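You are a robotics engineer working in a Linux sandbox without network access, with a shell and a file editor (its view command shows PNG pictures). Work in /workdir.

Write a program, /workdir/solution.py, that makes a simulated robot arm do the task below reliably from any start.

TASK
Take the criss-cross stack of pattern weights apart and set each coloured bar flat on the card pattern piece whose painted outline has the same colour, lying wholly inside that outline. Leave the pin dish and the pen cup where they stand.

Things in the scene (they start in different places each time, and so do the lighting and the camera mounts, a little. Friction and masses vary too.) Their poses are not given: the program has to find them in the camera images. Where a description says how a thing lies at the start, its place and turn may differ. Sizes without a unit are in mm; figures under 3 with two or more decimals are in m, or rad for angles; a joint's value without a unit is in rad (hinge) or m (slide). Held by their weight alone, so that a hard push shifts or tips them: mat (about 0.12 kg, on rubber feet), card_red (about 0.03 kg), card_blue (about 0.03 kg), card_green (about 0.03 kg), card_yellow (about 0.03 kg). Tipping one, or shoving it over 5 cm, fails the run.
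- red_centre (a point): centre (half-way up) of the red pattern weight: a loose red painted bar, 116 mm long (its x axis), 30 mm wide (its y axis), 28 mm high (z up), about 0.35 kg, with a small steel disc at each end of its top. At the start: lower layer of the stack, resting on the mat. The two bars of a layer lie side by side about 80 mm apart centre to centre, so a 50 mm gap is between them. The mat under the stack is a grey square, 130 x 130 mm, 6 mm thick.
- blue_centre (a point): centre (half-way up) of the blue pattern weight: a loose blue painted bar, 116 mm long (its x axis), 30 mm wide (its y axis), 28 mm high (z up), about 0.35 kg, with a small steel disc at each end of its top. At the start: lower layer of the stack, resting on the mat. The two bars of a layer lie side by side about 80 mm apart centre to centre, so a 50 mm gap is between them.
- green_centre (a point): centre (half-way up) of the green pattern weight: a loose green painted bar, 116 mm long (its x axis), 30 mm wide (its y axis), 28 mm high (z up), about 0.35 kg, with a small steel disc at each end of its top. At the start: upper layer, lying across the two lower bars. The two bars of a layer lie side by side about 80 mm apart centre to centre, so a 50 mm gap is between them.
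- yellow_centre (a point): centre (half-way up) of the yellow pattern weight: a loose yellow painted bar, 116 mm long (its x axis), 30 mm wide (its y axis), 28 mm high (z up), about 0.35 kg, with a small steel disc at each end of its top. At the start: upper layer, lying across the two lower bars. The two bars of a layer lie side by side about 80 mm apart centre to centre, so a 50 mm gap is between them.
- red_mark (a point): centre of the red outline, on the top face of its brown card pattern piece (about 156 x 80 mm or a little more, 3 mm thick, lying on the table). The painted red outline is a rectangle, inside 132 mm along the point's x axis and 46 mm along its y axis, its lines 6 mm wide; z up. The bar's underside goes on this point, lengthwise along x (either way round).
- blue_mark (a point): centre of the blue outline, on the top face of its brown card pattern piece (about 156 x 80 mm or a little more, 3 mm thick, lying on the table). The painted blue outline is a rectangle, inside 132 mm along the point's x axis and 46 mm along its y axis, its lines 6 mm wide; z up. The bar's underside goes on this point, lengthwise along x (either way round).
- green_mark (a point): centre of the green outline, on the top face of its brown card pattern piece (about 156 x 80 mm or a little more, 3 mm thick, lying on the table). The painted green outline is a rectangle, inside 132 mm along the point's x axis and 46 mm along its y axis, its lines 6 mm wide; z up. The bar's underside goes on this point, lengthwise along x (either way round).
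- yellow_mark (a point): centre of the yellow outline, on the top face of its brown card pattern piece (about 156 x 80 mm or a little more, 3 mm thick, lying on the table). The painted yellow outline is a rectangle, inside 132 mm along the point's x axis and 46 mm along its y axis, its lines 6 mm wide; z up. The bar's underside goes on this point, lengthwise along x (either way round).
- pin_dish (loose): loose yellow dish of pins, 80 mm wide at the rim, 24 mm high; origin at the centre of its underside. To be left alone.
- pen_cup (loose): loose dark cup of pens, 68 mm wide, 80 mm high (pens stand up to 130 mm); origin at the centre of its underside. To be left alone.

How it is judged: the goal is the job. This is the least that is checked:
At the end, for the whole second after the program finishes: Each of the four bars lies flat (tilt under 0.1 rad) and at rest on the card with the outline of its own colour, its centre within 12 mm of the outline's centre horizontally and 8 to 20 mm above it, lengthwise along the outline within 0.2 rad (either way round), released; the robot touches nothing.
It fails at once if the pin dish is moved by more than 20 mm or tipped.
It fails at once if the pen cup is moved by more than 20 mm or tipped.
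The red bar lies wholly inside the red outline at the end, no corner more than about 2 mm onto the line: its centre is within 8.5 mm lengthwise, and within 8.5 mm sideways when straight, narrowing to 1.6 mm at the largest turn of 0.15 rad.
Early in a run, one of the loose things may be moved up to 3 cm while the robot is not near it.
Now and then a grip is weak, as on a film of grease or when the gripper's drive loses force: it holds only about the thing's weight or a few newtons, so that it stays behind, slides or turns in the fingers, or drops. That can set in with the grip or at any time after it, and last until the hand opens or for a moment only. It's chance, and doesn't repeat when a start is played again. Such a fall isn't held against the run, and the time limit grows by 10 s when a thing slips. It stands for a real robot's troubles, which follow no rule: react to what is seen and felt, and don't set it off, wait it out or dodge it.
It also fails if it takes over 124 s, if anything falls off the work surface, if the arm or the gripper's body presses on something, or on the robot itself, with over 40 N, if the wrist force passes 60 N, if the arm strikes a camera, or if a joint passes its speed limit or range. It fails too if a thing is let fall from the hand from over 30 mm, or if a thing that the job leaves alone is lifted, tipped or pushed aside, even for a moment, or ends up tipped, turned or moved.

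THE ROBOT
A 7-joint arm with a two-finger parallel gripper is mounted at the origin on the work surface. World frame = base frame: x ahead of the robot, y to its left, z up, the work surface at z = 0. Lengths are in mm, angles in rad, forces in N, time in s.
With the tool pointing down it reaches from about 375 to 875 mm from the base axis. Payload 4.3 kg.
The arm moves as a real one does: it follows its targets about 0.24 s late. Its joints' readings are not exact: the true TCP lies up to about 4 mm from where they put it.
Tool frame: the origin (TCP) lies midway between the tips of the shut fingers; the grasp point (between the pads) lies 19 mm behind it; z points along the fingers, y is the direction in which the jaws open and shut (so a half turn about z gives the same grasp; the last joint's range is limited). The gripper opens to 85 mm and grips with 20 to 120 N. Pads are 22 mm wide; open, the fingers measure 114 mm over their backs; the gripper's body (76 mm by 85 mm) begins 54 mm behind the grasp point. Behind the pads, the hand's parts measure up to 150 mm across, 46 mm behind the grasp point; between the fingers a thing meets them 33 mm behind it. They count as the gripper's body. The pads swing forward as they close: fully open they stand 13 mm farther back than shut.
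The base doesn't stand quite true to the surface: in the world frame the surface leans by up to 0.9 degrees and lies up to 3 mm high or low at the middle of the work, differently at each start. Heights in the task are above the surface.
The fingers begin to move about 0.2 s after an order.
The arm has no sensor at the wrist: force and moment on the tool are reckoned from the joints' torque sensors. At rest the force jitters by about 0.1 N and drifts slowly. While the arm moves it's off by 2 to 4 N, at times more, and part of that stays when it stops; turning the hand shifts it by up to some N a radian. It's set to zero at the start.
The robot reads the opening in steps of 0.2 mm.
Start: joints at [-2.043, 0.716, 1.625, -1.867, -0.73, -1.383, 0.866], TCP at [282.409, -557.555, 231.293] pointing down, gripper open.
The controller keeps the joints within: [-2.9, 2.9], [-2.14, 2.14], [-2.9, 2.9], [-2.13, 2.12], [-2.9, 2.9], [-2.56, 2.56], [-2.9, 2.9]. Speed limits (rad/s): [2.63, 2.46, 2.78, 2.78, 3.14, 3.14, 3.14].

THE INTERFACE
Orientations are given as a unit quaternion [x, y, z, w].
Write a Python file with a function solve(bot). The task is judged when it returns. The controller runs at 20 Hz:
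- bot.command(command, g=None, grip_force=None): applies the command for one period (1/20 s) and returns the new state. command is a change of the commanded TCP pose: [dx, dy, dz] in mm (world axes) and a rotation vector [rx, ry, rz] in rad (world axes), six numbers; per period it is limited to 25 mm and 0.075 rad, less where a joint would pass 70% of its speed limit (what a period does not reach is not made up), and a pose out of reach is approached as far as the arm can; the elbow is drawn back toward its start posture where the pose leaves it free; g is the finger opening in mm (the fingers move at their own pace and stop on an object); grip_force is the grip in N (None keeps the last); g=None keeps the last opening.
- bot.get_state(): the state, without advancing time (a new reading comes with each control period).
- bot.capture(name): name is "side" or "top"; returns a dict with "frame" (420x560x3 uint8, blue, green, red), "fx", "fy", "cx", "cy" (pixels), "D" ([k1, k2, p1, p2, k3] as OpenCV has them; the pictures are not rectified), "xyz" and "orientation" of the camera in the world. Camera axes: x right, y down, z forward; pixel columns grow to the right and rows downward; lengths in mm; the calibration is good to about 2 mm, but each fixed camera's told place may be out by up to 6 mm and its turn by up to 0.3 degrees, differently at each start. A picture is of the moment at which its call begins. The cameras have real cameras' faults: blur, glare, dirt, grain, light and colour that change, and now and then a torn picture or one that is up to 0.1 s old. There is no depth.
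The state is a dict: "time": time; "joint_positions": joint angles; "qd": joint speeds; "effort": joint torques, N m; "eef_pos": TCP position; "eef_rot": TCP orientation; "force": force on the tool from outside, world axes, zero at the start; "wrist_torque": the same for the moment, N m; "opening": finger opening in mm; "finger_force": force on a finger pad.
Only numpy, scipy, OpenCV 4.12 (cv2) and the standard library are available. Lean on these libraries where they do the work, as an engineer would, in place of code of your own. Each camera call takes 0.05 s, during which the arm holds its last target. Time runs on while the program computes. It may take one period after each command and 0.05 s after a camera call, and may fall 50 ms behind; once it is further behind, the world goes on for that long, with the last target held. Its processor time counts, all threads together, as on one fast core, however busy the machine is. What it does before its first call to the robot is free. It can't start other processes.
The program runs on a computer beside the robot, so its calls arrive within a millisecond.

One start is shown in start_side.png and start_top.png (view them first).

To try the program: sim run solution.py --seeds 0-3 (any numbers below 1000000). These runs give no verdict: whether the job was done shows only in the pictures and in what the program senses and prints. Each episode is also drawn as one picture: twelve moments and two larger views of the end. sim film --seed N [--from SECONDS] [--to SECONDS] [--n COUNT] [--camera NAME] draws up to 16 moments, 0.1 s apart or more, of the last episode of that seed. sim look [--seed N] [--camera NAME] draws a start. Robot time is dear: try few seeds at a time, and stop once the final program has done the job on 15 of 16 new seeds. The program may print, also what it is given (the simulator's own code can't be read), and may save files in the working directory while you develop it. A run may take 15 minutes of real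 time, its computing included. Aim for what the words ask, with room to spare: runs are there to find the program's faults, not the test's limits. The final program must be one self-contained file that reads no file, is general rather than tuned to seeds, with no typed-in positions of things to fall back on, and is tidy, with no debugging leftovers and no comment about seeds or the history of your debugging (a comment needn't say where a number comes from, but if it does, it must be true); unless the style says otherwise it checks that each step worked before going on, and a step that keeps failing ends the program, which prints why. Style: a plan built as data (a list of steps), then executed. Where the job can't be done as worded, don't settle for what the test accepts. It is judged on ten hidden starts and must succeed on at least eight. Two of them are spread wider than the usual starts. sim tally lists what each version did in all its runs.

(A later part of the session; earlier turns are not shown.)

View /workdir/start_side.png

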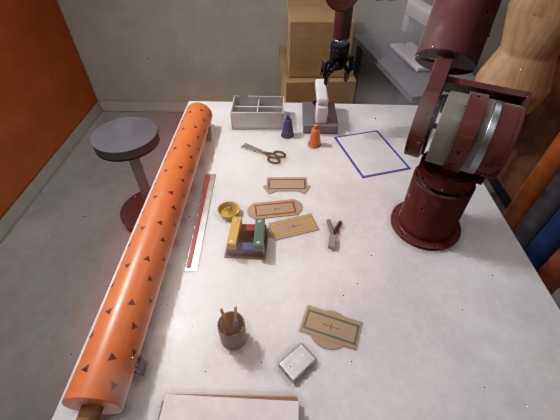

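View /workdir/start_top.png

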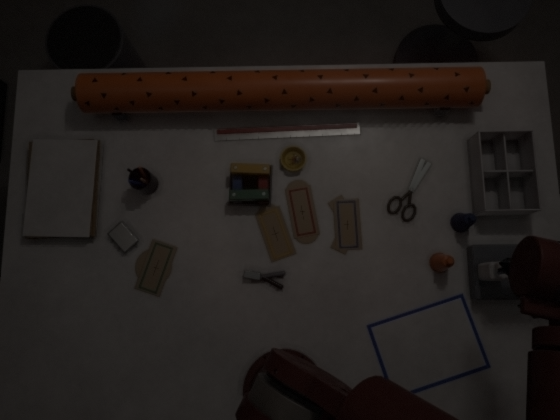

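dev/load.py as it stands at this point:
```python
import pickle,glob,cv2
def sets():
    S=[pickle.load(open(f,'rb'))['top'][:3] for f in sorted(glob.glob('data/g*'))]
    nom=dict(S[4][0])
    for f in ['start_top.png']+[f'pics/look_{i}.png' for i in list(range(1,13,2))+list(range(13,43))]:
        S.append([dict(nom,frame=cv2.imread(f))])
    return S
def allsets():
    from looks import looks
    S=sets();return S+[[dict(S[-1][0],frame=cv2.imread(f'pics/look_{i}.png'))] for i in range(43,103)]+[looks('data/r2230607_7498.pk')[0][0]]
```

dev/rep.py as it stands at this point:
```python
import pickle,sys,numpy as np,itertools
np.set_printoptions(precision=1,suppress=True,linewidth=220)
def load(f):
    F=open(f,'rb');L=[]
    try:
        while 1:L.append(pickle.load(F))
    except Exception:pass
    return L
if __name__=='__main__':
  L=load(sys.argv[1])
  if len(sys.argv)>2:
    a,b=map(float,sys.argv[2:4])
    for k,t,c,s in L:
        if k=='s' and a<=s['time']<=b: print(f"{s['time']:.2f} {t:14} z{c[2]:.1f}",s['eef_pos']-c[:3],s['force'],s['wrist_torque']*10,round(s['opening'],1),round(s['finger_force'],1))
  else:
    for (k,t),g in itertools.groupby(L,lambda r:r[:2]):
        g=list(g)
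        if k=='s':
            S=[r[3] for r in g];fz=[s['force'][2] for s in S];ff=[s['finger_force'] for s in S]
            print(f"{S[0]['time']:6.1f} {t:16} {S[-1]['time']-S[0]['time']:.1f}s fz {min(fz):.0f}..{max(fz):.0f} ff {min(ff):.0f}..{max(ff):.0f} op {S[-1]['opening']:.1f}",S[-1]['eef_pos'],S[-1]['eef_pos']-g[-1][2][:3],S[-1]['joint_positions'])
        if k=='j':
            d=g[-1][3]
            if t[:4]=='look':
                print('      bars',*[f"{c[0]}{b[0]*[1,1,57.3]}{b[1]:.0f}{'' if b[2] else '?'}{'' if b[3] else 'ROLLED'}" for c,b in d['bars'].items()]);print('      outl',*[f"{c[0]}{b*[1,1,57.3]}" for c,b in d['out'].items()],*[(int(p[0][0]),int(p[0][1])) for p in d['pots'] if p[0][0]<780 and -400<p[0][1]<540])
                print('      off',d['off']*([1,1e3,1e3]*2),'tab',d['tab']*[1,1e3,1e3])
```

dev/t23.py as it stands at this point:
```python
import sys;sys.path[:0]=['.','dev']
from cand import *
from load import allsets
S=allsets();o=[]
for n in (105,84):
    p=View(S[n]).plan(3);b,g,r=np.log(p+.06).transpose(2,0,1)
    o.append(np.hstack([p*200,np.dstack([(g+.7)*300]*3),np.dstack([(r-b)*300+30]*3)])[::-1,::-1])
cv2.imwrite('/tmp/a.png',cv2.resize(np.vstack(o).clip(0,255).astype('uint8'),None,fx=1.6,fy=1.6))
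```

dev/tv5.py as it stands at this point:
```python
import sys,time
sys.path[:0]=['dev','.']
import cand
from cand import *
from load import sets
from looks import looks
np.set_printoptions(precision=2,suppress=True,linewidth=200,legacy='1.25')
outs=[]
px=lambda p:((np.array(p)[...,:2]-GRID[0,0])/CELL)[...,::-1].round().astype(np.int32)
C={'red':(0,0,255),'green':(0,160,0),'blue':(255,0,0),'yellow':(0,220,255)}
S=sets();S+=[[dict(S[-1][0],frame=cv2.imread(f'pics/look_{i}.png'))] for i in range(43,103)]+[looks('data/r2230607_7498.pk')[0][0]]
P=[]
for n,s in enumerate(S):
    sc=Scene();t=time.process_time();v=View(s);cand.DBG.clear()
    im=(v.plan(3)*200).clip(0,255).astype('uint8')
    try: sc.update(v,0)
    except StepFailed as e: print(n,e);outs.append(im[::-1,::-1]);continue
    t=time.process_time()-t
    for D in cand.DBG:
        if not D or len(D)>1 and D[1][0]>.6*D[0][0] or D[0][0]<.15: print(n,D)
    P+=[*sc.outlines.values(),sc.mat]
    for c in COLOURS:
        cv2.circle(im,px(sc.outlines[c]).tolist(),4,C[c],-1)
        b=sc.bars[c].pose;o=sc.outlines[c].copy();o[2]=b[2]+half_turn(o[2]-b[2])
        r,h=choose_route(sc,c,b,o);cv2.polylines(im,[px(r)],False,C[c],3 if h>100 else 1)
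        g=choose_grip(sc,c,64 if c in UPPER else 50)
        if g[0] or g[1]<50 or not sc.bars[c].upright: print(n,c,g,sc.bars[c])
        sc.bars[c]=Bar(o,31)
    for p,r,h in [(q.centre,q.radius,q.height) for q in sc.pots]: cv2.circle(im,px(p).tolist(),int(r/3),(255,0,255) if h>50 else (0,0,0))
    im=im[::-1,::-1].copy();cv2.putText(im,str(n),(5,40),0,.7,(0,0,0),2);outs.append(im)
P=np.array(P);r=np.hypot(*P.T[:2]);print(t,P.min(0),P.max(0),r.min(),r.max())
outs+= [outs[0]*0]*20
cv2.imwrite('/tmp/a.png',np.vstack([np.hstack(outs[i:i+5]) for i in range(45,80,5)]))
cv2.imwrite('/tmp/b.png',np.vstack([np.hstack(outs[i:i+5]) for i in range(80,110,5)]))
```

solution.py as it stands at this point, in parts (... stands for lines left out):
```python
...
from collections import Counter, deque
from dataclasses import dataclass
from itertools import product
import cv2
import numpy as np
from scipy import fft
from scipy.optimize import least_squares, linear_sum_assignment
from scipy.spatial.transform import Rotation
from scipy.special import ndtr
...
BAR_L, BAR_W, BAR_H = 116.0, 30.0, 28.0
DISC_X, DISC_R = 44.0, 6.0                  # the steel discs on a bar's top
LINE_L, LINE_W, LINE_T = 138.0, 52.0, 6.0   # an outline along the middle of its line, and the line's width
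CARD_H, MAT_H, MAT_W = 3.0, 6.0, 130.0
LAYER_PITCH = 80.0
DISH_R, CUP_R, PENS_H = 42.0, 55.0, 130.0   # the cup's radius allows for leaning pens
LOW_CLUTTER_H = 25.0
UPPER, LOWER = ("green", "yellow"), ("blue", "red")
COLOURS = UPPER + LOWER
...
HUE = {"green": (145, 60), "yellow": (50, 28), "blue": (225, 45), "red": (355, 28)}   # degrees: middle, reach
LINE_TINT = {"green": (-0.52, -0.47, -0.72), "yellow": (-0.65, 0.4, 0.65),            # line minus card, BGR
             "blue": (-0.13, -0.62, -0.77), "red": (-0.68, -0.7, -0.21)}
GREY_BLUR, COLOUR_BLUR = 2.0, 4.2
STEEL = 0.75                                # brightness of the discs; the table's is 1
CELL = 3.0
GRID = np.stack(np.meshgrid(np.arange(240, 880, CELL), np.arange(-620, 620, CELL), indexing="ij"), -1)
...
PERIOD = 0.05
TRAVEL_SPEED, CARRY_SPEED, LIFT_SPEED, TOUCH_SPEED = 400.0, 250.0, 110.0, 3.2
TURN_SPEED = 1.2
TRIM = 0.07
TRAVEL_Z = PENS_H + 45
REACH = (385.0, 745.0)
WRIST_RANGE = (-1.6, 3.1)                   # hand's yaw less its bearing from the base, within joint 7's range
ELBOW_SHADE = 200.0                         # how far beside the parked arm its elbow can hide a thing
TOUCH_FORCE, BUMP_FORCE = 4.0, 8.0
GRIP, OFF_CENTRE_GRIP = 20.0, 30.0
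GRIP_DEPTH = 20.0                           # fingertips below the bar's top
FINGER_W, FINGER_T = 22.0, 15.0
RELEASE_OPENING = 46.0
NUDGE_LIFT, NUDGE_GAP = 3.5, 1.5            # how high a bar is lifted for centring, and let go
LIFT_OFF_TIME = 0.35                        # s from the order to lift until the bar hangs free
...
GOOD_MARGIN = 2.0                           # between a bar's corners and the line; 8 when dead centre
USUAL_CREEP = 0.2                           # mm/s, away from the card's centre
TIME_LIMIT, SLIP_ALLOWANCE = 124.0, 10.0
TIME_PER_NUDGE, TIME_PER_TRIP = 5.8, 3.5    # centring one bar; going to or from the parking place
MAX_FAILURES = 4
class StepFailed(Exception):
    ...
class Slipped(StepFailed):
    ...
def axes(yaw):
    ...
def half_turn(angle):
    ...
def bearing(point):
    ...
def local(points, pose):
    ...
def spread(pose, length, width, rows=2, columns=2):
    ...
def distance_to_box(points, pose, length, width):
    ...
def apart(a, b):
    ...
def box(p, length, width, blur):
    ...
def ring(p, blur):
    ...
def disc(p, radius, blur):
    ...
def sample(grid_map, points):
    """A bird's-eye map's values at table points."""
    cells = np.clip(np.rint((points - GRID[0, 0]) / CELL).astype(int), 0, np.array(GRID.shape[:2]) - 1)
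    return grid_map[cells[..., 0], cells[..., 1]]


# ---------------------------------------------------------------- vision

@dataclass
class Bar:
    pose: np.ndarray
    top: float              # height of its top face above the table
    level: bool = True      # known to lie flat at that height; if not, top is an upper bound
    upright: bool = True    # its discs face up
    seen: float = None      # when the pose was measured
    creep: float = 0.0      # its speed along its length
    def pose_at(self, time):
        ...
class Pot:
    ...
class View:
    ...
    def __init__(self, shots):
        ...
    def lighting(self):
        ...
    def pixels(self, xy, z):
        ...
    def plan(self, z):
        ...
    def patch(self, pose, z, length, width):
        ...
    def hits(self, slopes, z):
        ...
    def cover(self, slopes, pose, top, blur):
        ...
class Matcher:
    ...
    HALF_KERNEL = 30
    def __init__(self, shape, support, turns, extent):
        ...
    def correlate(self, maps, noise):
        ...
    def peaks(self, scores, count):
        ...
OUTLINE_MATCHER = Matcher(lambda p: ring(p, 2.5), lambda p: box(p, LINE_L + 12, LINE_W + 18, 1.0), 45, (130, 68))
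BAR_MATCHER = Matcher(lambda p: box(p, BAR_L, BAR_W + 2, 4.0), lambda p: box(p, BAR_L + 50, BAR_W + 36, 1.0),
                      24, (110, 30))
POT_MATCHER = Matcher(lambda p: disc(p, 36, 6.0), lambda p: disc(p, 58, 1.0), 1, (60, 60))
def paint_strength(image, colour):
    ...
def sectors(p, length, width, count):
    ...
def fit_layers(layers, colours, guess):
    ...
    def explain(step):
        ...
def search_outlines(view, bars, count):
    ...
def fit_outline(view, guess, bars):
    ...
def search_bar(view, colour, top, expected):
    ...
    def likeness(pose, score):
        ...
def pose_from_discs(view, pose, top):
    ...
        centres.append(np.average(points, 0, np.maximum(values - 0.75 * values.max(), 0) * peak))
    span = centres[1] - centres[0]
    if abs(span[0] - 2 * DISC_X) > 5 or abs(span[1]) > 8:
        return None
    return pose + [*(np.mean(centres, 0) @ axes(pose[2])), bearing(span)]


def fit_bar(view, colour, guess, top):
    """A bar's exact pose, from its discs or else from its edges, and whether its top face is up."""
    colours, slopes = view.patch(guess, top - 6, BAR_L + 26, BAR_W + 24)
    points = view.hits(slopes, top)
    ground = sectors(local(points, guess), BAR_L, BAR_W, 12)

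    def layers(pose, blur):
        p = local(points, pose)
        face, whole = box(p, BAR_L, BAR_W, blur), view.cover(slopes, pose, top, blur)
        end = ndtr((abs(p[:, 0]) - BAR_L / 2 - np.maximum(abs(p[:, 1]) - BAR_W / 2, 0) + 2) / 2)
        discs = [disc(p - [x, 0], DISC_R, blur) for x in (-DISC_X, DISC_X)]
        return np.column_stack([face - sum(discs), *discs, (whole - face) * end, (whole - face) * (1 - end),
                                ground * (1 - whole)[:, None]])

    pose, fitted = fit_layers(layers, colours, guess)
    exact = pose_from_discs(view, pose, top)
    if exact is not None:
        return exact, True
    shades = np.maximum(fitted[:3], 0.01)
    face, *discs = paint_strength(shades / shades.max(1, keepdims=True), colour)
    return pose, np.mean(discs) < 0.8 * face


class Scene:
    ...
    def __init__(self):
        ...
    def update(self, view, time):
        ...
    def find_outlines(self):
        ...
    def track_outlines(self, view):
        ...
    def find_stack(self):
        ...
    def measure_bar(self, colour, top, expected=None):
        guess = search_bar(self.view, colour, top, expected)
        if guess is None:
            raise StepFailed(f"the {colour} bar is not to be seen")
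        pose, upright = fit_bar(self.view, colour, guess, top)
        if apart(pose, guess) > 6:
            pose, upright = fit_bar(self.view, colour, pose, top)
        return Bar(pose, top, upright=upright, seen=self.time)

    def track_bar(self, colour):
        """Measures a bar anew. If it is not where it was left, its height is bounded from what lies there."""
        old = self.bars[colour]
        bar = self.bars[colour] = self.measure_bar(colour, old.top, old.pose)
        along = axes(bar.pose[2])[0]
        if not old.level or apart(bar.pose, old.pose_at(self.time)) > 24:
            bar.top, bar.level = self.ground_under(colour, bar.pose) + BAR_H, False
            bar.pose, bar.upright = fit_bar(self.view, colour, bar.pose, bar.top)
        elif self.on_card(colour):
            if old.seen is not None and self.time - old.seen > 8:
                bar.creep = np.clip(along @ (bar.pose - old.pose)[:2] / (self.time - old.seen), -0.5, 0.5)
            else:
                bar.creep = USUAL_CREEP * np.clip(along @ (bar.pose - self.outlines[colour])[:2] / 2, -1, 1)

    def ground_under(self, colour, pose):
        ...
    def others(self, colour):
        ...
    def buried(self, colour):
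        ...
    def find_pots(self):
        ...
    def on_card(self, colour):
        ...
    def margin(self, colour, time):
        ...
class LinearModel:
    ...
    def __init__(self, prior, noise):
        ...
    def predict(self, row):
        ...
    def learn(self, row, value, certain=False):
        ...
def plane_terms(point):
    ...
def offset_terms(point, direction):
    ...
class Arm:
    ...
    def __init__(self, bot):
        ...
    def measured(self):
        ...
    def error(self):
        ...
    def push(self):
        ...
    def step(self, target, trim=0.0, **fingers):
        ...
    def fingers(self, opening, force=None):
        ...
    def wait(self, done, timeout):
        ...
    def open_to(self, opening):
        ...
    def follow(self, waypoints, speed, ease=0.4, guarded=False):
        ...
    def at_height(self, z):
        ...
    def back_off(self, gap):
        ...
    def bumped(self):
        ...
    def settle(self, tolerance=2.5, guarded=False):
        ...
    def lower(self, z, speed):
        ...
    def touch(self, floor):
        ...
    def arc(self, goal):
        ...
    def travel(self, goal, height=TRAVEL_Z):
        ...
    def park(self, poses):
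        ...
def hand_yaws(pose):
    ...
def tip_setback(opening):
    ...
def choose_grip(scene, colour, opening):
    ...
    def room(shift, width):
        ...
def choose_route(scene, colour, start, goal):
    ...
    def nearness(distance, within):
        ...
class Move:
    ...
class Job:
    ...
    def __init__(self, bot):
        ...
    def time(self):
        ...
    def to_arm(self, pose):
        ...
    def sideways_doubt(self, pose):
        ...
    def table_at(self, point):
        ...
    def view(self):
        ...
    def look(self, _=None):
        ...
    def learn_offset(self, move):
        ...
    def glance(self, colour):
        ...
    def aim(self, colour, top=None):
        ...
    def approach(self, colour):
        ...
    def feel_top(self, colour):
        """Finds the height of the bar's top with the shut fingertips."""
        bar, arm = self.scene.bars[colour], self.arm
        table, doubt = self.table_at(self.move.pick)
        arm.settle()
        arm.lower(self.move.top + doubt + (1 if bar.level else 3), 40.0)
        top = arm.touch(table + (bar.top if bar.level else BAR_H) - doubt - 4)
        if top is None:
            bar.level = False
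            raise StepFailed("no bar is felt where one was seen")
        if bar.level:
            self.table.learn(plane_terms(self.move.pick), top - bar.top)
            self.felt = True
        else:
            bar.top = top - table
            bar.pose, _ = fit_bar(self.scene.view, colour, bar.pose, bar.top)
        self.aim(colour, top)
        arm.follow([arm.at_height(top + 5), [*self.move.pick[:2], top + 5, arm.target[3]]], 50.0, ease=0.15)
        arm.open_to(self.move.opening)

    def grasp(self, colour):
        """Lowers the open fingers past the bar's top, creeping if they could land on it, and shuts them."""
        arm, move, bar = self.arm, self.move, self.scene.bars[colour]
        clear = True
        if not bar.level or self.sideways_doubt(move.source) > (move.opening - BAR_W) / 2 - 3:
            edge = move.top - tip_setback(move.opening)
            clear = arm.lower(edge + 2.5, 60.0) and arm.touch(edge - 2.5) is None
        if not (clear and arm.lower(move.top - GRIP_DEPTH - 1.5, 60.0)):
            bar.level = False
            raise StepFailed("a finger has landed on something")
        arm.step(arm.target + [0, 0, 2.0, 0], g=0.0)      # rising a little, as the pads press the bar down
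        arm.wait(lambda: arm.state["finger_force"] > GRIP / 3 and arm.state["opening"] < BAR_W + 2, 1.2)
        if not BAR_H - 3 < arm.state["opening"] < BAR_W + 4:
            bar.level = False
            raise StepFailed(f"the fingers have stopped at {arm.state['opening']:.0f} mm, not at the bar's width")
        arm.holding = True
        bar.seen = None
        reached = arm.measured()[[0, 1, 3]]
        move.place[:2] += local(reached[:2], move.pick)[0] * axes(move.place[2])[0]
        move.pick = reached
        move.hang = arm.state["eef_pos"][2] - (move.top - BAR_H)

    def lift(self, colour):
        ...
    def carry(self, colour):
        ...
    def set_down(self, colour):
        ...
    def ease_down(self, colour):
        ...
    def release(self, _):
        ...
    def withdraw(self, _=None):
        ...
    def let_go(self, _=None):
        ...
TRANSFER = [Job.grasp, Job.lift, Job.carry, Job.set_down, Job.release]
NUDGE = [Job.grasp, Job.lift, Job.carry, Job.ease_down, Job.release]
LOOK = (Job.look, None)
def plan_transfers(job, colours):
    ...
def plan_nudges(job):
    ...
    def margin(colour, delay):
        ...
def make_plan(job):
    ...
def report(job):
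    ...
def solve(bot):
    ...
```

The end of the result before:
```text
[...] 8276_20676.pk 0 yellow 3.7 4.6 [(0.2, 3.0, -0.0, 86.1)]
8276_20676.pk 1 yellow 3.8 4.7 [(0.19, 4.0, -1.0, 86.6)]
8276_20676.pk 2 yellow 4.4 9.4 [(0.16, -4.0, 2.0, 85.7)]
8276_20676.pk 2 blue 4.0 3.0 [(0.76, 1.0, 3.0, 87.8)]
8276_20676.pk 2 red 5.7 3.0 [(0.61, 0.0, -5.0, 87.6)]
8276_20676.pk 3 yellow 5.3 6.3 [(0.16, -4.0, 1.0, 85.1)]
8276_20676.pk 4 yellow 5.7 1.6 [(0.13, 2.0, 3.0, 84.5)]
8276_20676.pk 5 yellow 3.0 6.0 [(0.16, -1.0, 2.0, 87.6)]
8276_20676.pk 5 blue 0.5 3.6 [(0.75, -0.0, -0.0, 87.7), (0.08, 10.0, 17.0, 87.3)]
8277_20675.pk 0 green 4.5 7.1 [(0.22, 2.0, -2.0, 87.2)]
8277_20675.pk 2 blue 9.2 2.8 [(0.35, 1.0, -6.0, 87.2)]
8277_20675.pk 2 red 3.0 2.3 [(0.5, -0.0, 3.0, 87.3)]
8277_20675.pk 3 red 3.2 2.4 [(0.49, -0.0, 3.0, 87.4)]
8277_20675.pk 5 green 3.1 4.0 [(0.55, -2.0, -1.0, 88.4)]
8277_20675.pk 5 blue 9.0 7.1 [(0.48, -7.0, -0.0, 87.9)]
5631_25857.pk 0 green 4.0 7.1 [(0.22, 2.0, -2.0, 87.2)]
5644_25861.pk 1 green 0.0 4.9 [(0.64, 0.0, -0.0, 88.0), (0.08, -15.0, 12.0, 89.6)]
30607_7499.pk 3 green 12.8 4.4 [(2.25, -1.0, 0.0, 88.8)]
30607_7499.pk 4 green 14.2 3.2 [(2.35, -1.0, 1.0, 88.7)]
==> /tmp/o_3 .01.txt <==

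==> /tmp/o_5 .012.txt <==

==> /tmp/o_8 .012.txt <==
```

```bash
cd /workdir; sleep 45; tail -n 12 /tmp/o_*.txt; cat > dev/ty2.py <<'E'
import sys,glob;sys.path[:0]=['.','dev']
import cand;from cand import *
from load import allsets
outs=[]
for n,s in enumerate(allsets()):
    v=View(s)
    for col in UPPER:
        cand.DBG.clear();g=search_bar(v,col,62,None)
        if g is None: print(n,col,'none');continue
        pose,up=fit_bar(v,col,g,62)
        if apart(pose,g)>6: pose,up=fit_bar(v,col,pose,62)
        D=cand.DBG[-1]
        if D and D[0][0]>(.15 if col=='yellow' else .3) and abs(D[0][2])<3 and up: continue
        lattice = np.stack(np.meshgrid(np.arange(-72.0, 73,.5), np.arange(-28.0, 29,.5), indexing="ij"), -1)
        uv = v.pixels(lattice @ axes(pose[2]) + pose[:2], 62).astype(np.float32)
        im=(cv2.remap(v.image, uv, None, cv2.INTER_CUBIC)*200).clip(0,255).astype('uint8')
        cv2.rectangle(im,(26,28),(86,260),(255,0,255));cv2.putText(im,f'{n} {D[0][0] if D else "-"}{"" if up else "R"}',(2,14),0,.5,(0,255,0),1)
        outs.append(im)
print(len(outs));outs+=[outs[0]*0]*(-len(outs)%16)
cv2.imwrite('/tmp/a.png',np.vstack([np.hstack(outs[i:i+16]) for i in range(0,len(outs),16)]))
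E
OMP_NUM_THREADS=1 python3 dev/ty2.py
```

View /tmp/a.png

```text
==> /tmp/o_3 .01.txt <==
31 [0.8 0.5 0.8 0.8] [0.8 0.6 0.8 0.8] [0.1 0.2 0.  0.4] [-0.8  0.2  0.5]
58 [0.8 0.5 0.8 0.9] [0.8 0.6 0.8 0.9] [0.4 0.1 0.2 0.5] [-0.8  0.1  0.5]
36 [0.8 0.5 0.8 0.8] [0.8 0.6 0.8 0.9] [0.5 0.  0.3 0.5] [-0.8  0.2  0.5]
87 [0.7 0.5 0.8 0.8] [0.7 0.6 0.8 0.8] [0.4 0.  0.2 0.5] [-0.8  0.1  0.6]
26 [0.7 0.5 0.8 0.8] [0.7 0.6 0.9 0.9] [0.5 0.1 0.3 0.5] [-0.4  0.6  0.7]
54 [0.8 0.5 0.8 0.9] [0.8 0.7 0.8 0.9] [0.4 0.  0.5 0.4] [-0.9  0.2  0.5]
29 [0.7 0.5 0.7 0.8] [0.7 0.7 0.7 0.8] [0.1 0.  0.4 0. ] [-0.8  0.3  0.5]
[0.5 0.3 0.6 0.6]
worst rest [(0.24, 100), (0.25, 15), (0.25, 22), (0.25, 79), (0.26, 92)]

==> /tmp/o_5 .012.txt <==
31 [0.8 0.5 0.8 0.8] [0.8 0.7 0.8 0.8] [0.1 0.2 0.  0.4] [-0.8  0.2  0.5]
58 [0.8 0.5 0.8 0.9] [0.8 0.7 0.9 0.9] [0.3 0.1 0.4 0.5] [-0.8  0.1  0.5]
87 [0.8 0.6 0.9 0.9] [0.8 0.7 0.9 0.9] [0.4 0.  0.2 0.6] [-0.8  0.1  0.6]
36 [0.8 0.6 0.8 0.9] [0.8 0.7 0.9 0.9] [0.5 0.2 0.3 0.5] [-0.8  0.2  0.5]
105 [0.9 0.6 0.8 0.9] [0.9 0.6 0.9 0.9] [0.1 0.  0.4 0. ] [-0.7  0.2  0.6]
54 [0.8 0.6 0.8 0.9] [0.8 0.7 0.8 0.9] [0.4 0.2 0.6 0.4] [-0.9  0.2  0.5]
81 [0.9 0.6 0.9 0.9] [0.8 0.7 0.9 0.9] [0.4 0.  0.5 0.5] [-0.8  0.2  0.5]
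[0.5 0.3 0.6 0.6]
worst rest [(0.24, 24), (0.25, 79), (0.25, 100), (0.26, 22), (0.27, 97)]

==> /tmp/o_8 .012.txt <==
105 [0.9 0.5 0.8 0.9] [0.9 0.5 0.9 0.9] [0.1 0.  0.4 0. ] [-0.7  0.2  0.6]
87 [0.8 0.6 0.9 0.9] [0.8 0.7 0.9 0.9] [0.4 0.  0.2 0.6] [-0.8  0.1  0.6]
58 [0.9 0.6 0.9 0.9] [0.9 0.7 0.9 0.9] [0.3 0.1 0.3 0.4] [-0.8  0.2  0.5]
31 [0.8 0.6 0.8 0.8] [0.8 0.7 0.8 0.8] [0.  0.2 0.  0.3] [-0.8  0.2  0.5]
81 [0.9 0.6 0.9 0.9] [0.9 0.7 0.9 0.9] [0.4 0.  0.4 0.5] [-0.8  0.2  0.5]
36 [0.8 0.6 0.9 0.9] [0.8 0.7 0.9 0.9] [0.5 0.2 0.3 0.3] [-0.8  0.2  0.5]
54 [0.8 0.6 0.8 0.9] [0.8 0.7 0.8 0.9] [0.4 0.2 0.5 0.4] [-0.9  0.2  0.5]
[0.5 0.2 0.6 0.6]
worst rest [(0.22, 95), (0.23, 24), (0.24, 22), (0.24, 79), (0.24, 100)]
48
```

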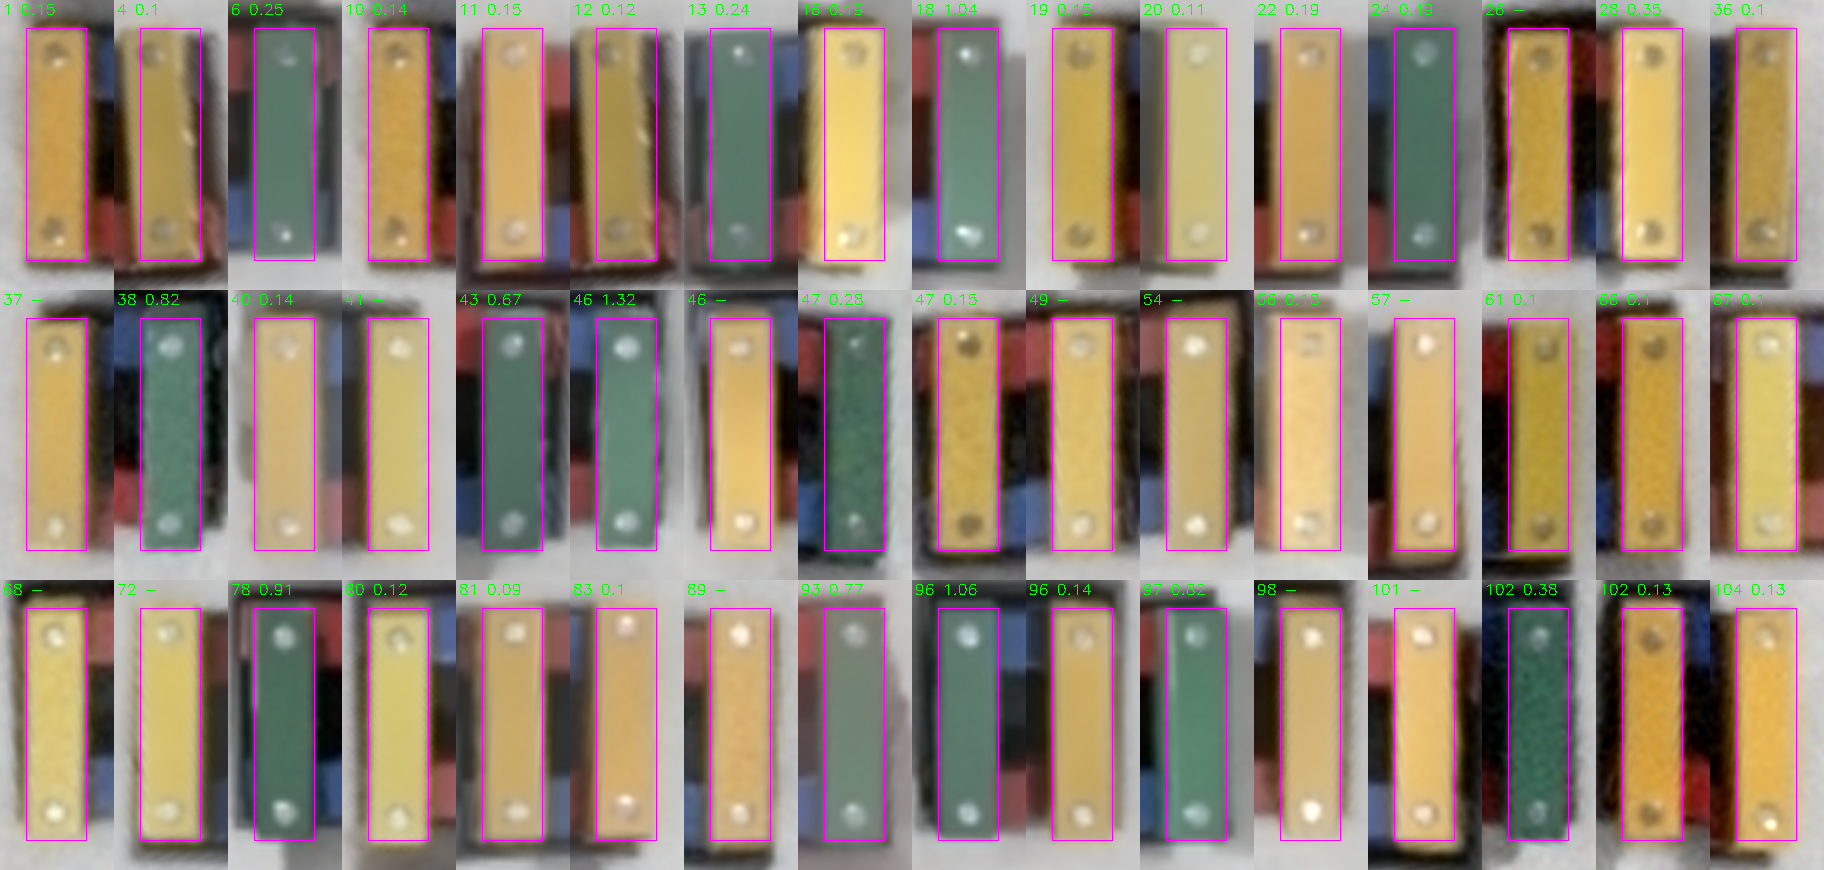

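```bash
cd /workdir; python3 - <<'E'
s=open('dev/cand.py').read()
def rep(a,b):
    global s
    assert s.count(a)==1,a
    s=s.replace(a,b)
a=s.index("    pairs = [(p * q /");b=s.index("def fit_bar")
s=s[:a]+'''    # The farther a pair lies beside the given pose, the clearer it has to be.
    pairs = [(np.sqrt(p * q) - 0.012 * max(abs(a[1]), abs(b[1])), a, b)
             for (a, p), (b, q) in product(candidates(-DISC_X), candidates(DISC_X))
             if abs(np.linalg.norm(b - a) - 2 * DISC_X) < 5 and abs(bearing(b - a)) < 0.2]
    merit, a, b = max(pairs, key=lambda pair: pair[0], default=(0, None, None))
    return pose + [*((a + b) / 2 @ axes(pose[2])), bearing(b - a)] if merit > 0.07 else None


'''+s[b:]
rep("(0, 0), HP)","(0, 0), 5)");rep("maps, NOISE","maps, 0.012")
rep('''    upright: bool = True    # its discs face up
''','''    upright: bool = True    # its discs face up
    exact: bool = False     # the pose is that of its discs; one from its edges can be misled by shadows
''')
rep('''"""A bar's exact pose, from its discs or else from its edges, and whether its top face is up."""''',
    '''"""A bar's pose, whether its top face is up, and whether the pose comes from its discs or only its edges."""''')
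rep("return exact, True","return exact, True, True")
rep("np.mean(discs) < 0.8 * face","np.mean(discs) < 0.8 * face, False")
rep('''        pose, upright = fit_bar(self.view, colour, guess, top)
        if apart(pose, guess) > 6:
            pose, upright = fit_bar(self.view, colour, pose, top)
        return Bar(pose, top, upright=upright, seen=self.time)
''','''        bar = Bar(guess, top, seen=self.time)
        self.refit(colour, bar)
        if apart(bar.pose, guess) > 6:
            self.refit(colour, bar)
        return bar

    def refit(self, colour, bar):
        bar.pose, bar.upright, bar.exact = fit_bar(self.view, colour, bar.pose, bar.top)
''')
rep("            bar.pose, bar.upright = fit_bar(self.view, colour, bar.pose, bar.top)\n","            self.refit(colour, bar)\n")
rep("bar.pose, _ = fit_bar(self.scene.view, colour, bar.pose, bar.top)","self.scene.refit(colour, bar)")
rep("if not bar.level or self.sideways_doubt","if not (bar.level and bar.exact) or self.sideways_doubt")
rep('''        if not (clear and arm.lower''','''        if not (clear and arm.lower''')
open('solution.py','w').write(s)
E
cat > dev/replay.py <<'E'
import sys,glob,itertools;sys.path[:0]=['.','dev']
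from solution import *
from rep import load
np.set_printoptions(precision=1,suppress=True,linewidth=200)
for f in sys.argv[1:]:
    L=load(f);sc=Scene();C=[];prev=None
    for r in L:
        if r[0]=='c':
            C.append(r[3])
            if len(C)==3 and r[1][:6]=='glance':
                o=dict(sc.outlines);sc.track_outlines(View(C));C=[]
                print('  glance',[(c,round(apart(o[c],sc.outlines[c]),1)) for c in o if apart(o[c],sc.outlines[c])>0])
        if r[0]=='j' and len(C)==3:
            j=r[3]
            if sc.mat is not None:
                for c,b in j['bars'].items():
                    if abs(b[1]-sc.bars[c].top)>1 or not b[2]: sc.bars[c]=Bar(b[0],b[1])
                    sc.bars[c].pose=b[0];sc.bars[c].seen=None
            sc.update(View(C),r[2]);C=[]
            print(f[-13:],round(r[2]),'bars',[f"{apart(sc.bars[c].pose,j['bars'][c][0]):.1f}{'' if sc.bars[c].exact else '~'}" for c in COLOURS],'out',np.array([apart(sc.outlines[c],j['out'][c]) for c in COLOURS]),len(sc.pots),len(j['pots']))
E
export OMP_NUM_THREADS=1; python3 dev/replay.py data/old/r2215* data/old/r2224* data/r2230607_7499.pk
sed -i 's/^import cand$//; s/from cand/from solution/; s/;cand.DBG.clear()//; /for D in cand.DBG/,+1d' dev/tv5.py; python3 dev/tv5.py
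```

View /tmp/a.png

View /tmp/b.png

```text
5631_25857.pk 1 bars ['4.0', '0.0', '2.4~', '1.7~'] out [0. 0. 0. 0.] 7 7
  glance []
5631_25857.pk 26 bars ['0.0', '0.0', '0.0~', '0.0~'] out [0. 0. 0. 0.] 7 7
5631_25857.pk 44 bars ['0.0', '0.0', '1.1', '0.0'] out [0. 0. 0. 0.] 7 8
5631_25857.pk 70 bars ['0.0', '0.0', '0.0', '0.0'] out [0. 0. 0. 0.] 7 7
5634_25860.pk 1 bars ['0.1', '0.0', '0.0~', '0.0~'] out [0. 0. 0. 0.] 7 7
  glance []
5634_25860.pk 25 bars ['0.3', '0.0', '0.0~', '0.0~'] out [0. 0. 0. 0.] 7 7
5634_25860.pk 40 bars ['0.4', '1.0', '0.2', '0.4'] out [0. 0. 0. 0.] 7 7
5634_25860.pk 69 bars ['0.0', '0.6', '0.2', '0.5'] out [0. 0. 0. 0.] 7 7
5638_25862.pk 1 bars ['0.0', '0.0', '0.0~', '0.0~'] out [0. 0. 0. 0.] 4 5
  glance []
5638_25862.pk 24 bars ['0.2', '0.0', '0.0~', '0.0~'] out [0. 0. 0. 0.] 4 5
5638_25862.pk 42 bars ['0.5', '1.1', '0.2', '0.2'] out [0. 0. 0. 0.] 4 5
5638_25862.pk 67 bars ['0.4', '1.2', '0.3', '0.0'] out [2.1 0.  0.  0. ] 5 5
5638_25862.pk 95 bars ['0.3', '0.6', '0.3', '0.0'] out [2.1 0.  0.  0. ] 4 5
5638_25862.pk 118 bars ['0.3', '0.6', '0.3', '0.3'] out [2.1 0.  0.  0. ] 4 5
5644_25861.pk 1 bars ['0.0', '0.0', '0.0~', '0.0~'] out [0. 0. 0. 0.] 7 7
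  glance []
5644_25861.pk 26 bars ['0.0', '0.0', '0.0~', '0.0~'] out [0. 0. 0. 0.] 8 8
5644_25861.pk 43 bars ['0.0', '0.0', '2.2', '0.2'] out [0. 0. 0. 0.] 8 8
5644_25861.pk 69 bars ['0.1', '0.0', '0.1', '0.2'] out [0. 0. 0. 0.] 7 7
5644_25861.pk 85 bars ['0.0', '0.0', '0.0', '0.2'] out [0. 0. 0. 0.] 8 8
4168_31589.pk 1 bars ['0.0', '0.0', '0.0~', '0.0~'] out [0. 0. 0. 0.] 6 6
  glance [('blue', np.float64(23.7))]
4168_31589.pk 23 bars ['0.3', '0.0', '0.0~', '0.0~'] out [0. 0. 0. 0.] 6 6
4168_31589.pk 43 bars ['0.0', '0.0', '0.0~', '0.0~'] out [0. 0. 0. 0.] 6 6
4168_31589.pk 59 bars ['0.0', '0.0', '0.2', '0.0'] out [0. 0. 0. 0.] 6 6
4168_31589.pk 72 bars ['0.0', '0.0', '0.0', '0.0'] out [0. 0. 0. 0.] 7 6
4168_31589.pk 100 bars ['0.0', '0.0', '0.0', '0.0'] out [0. 0. 0. 0.] 6 6
4168_31589.pk 119 bars ['0.0', '0.0', '0.0', '0.0'] out [0. 0. 0. 0.] 6 6
30607_7499.pk 1 bars ['0.0', '0.0', '0.0~', '0.0~'] out [0. 0. 0. 0.] 5 5
  glance []
30607_7499.pk 25 bars ['1.2', '0.0', '0.0~', '0.0~'] out [0. 0. 0. 0.] 5 5
30607_7499.pk 41 bars ['1.0', '0.0', '0.3', '0.1'] out [0. 0. 0. 0.] 5 5
30607_7499.pk 64 bars ['12.8', '0.0', '0.1', '0.1'] out [0. 0. 0. 0.] 6 5
30607_7499.pk 75 bars ['14.2', '0.0', '0.1', '0.1'] out [0. 0. 0. 0.] 5 5
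46 red (0, 41) Bar(pose=array([ 418.51, -366.83,    0.08]), top=34.0, level=True, upright=True, exact=False, seen=None, creep=0.0)
58 blue (24, 50) Bar(pose=array([ 493.12, -392.33,    0.01]), top=34.0, level=True, upright=True, exact=False, seen=None, creep=0.0)
3.3522849870000186 [ 314.87 -399.01   -1.7 ] [707.08 423.3    1.53] 425.35975082618603 757.0496096511598
```

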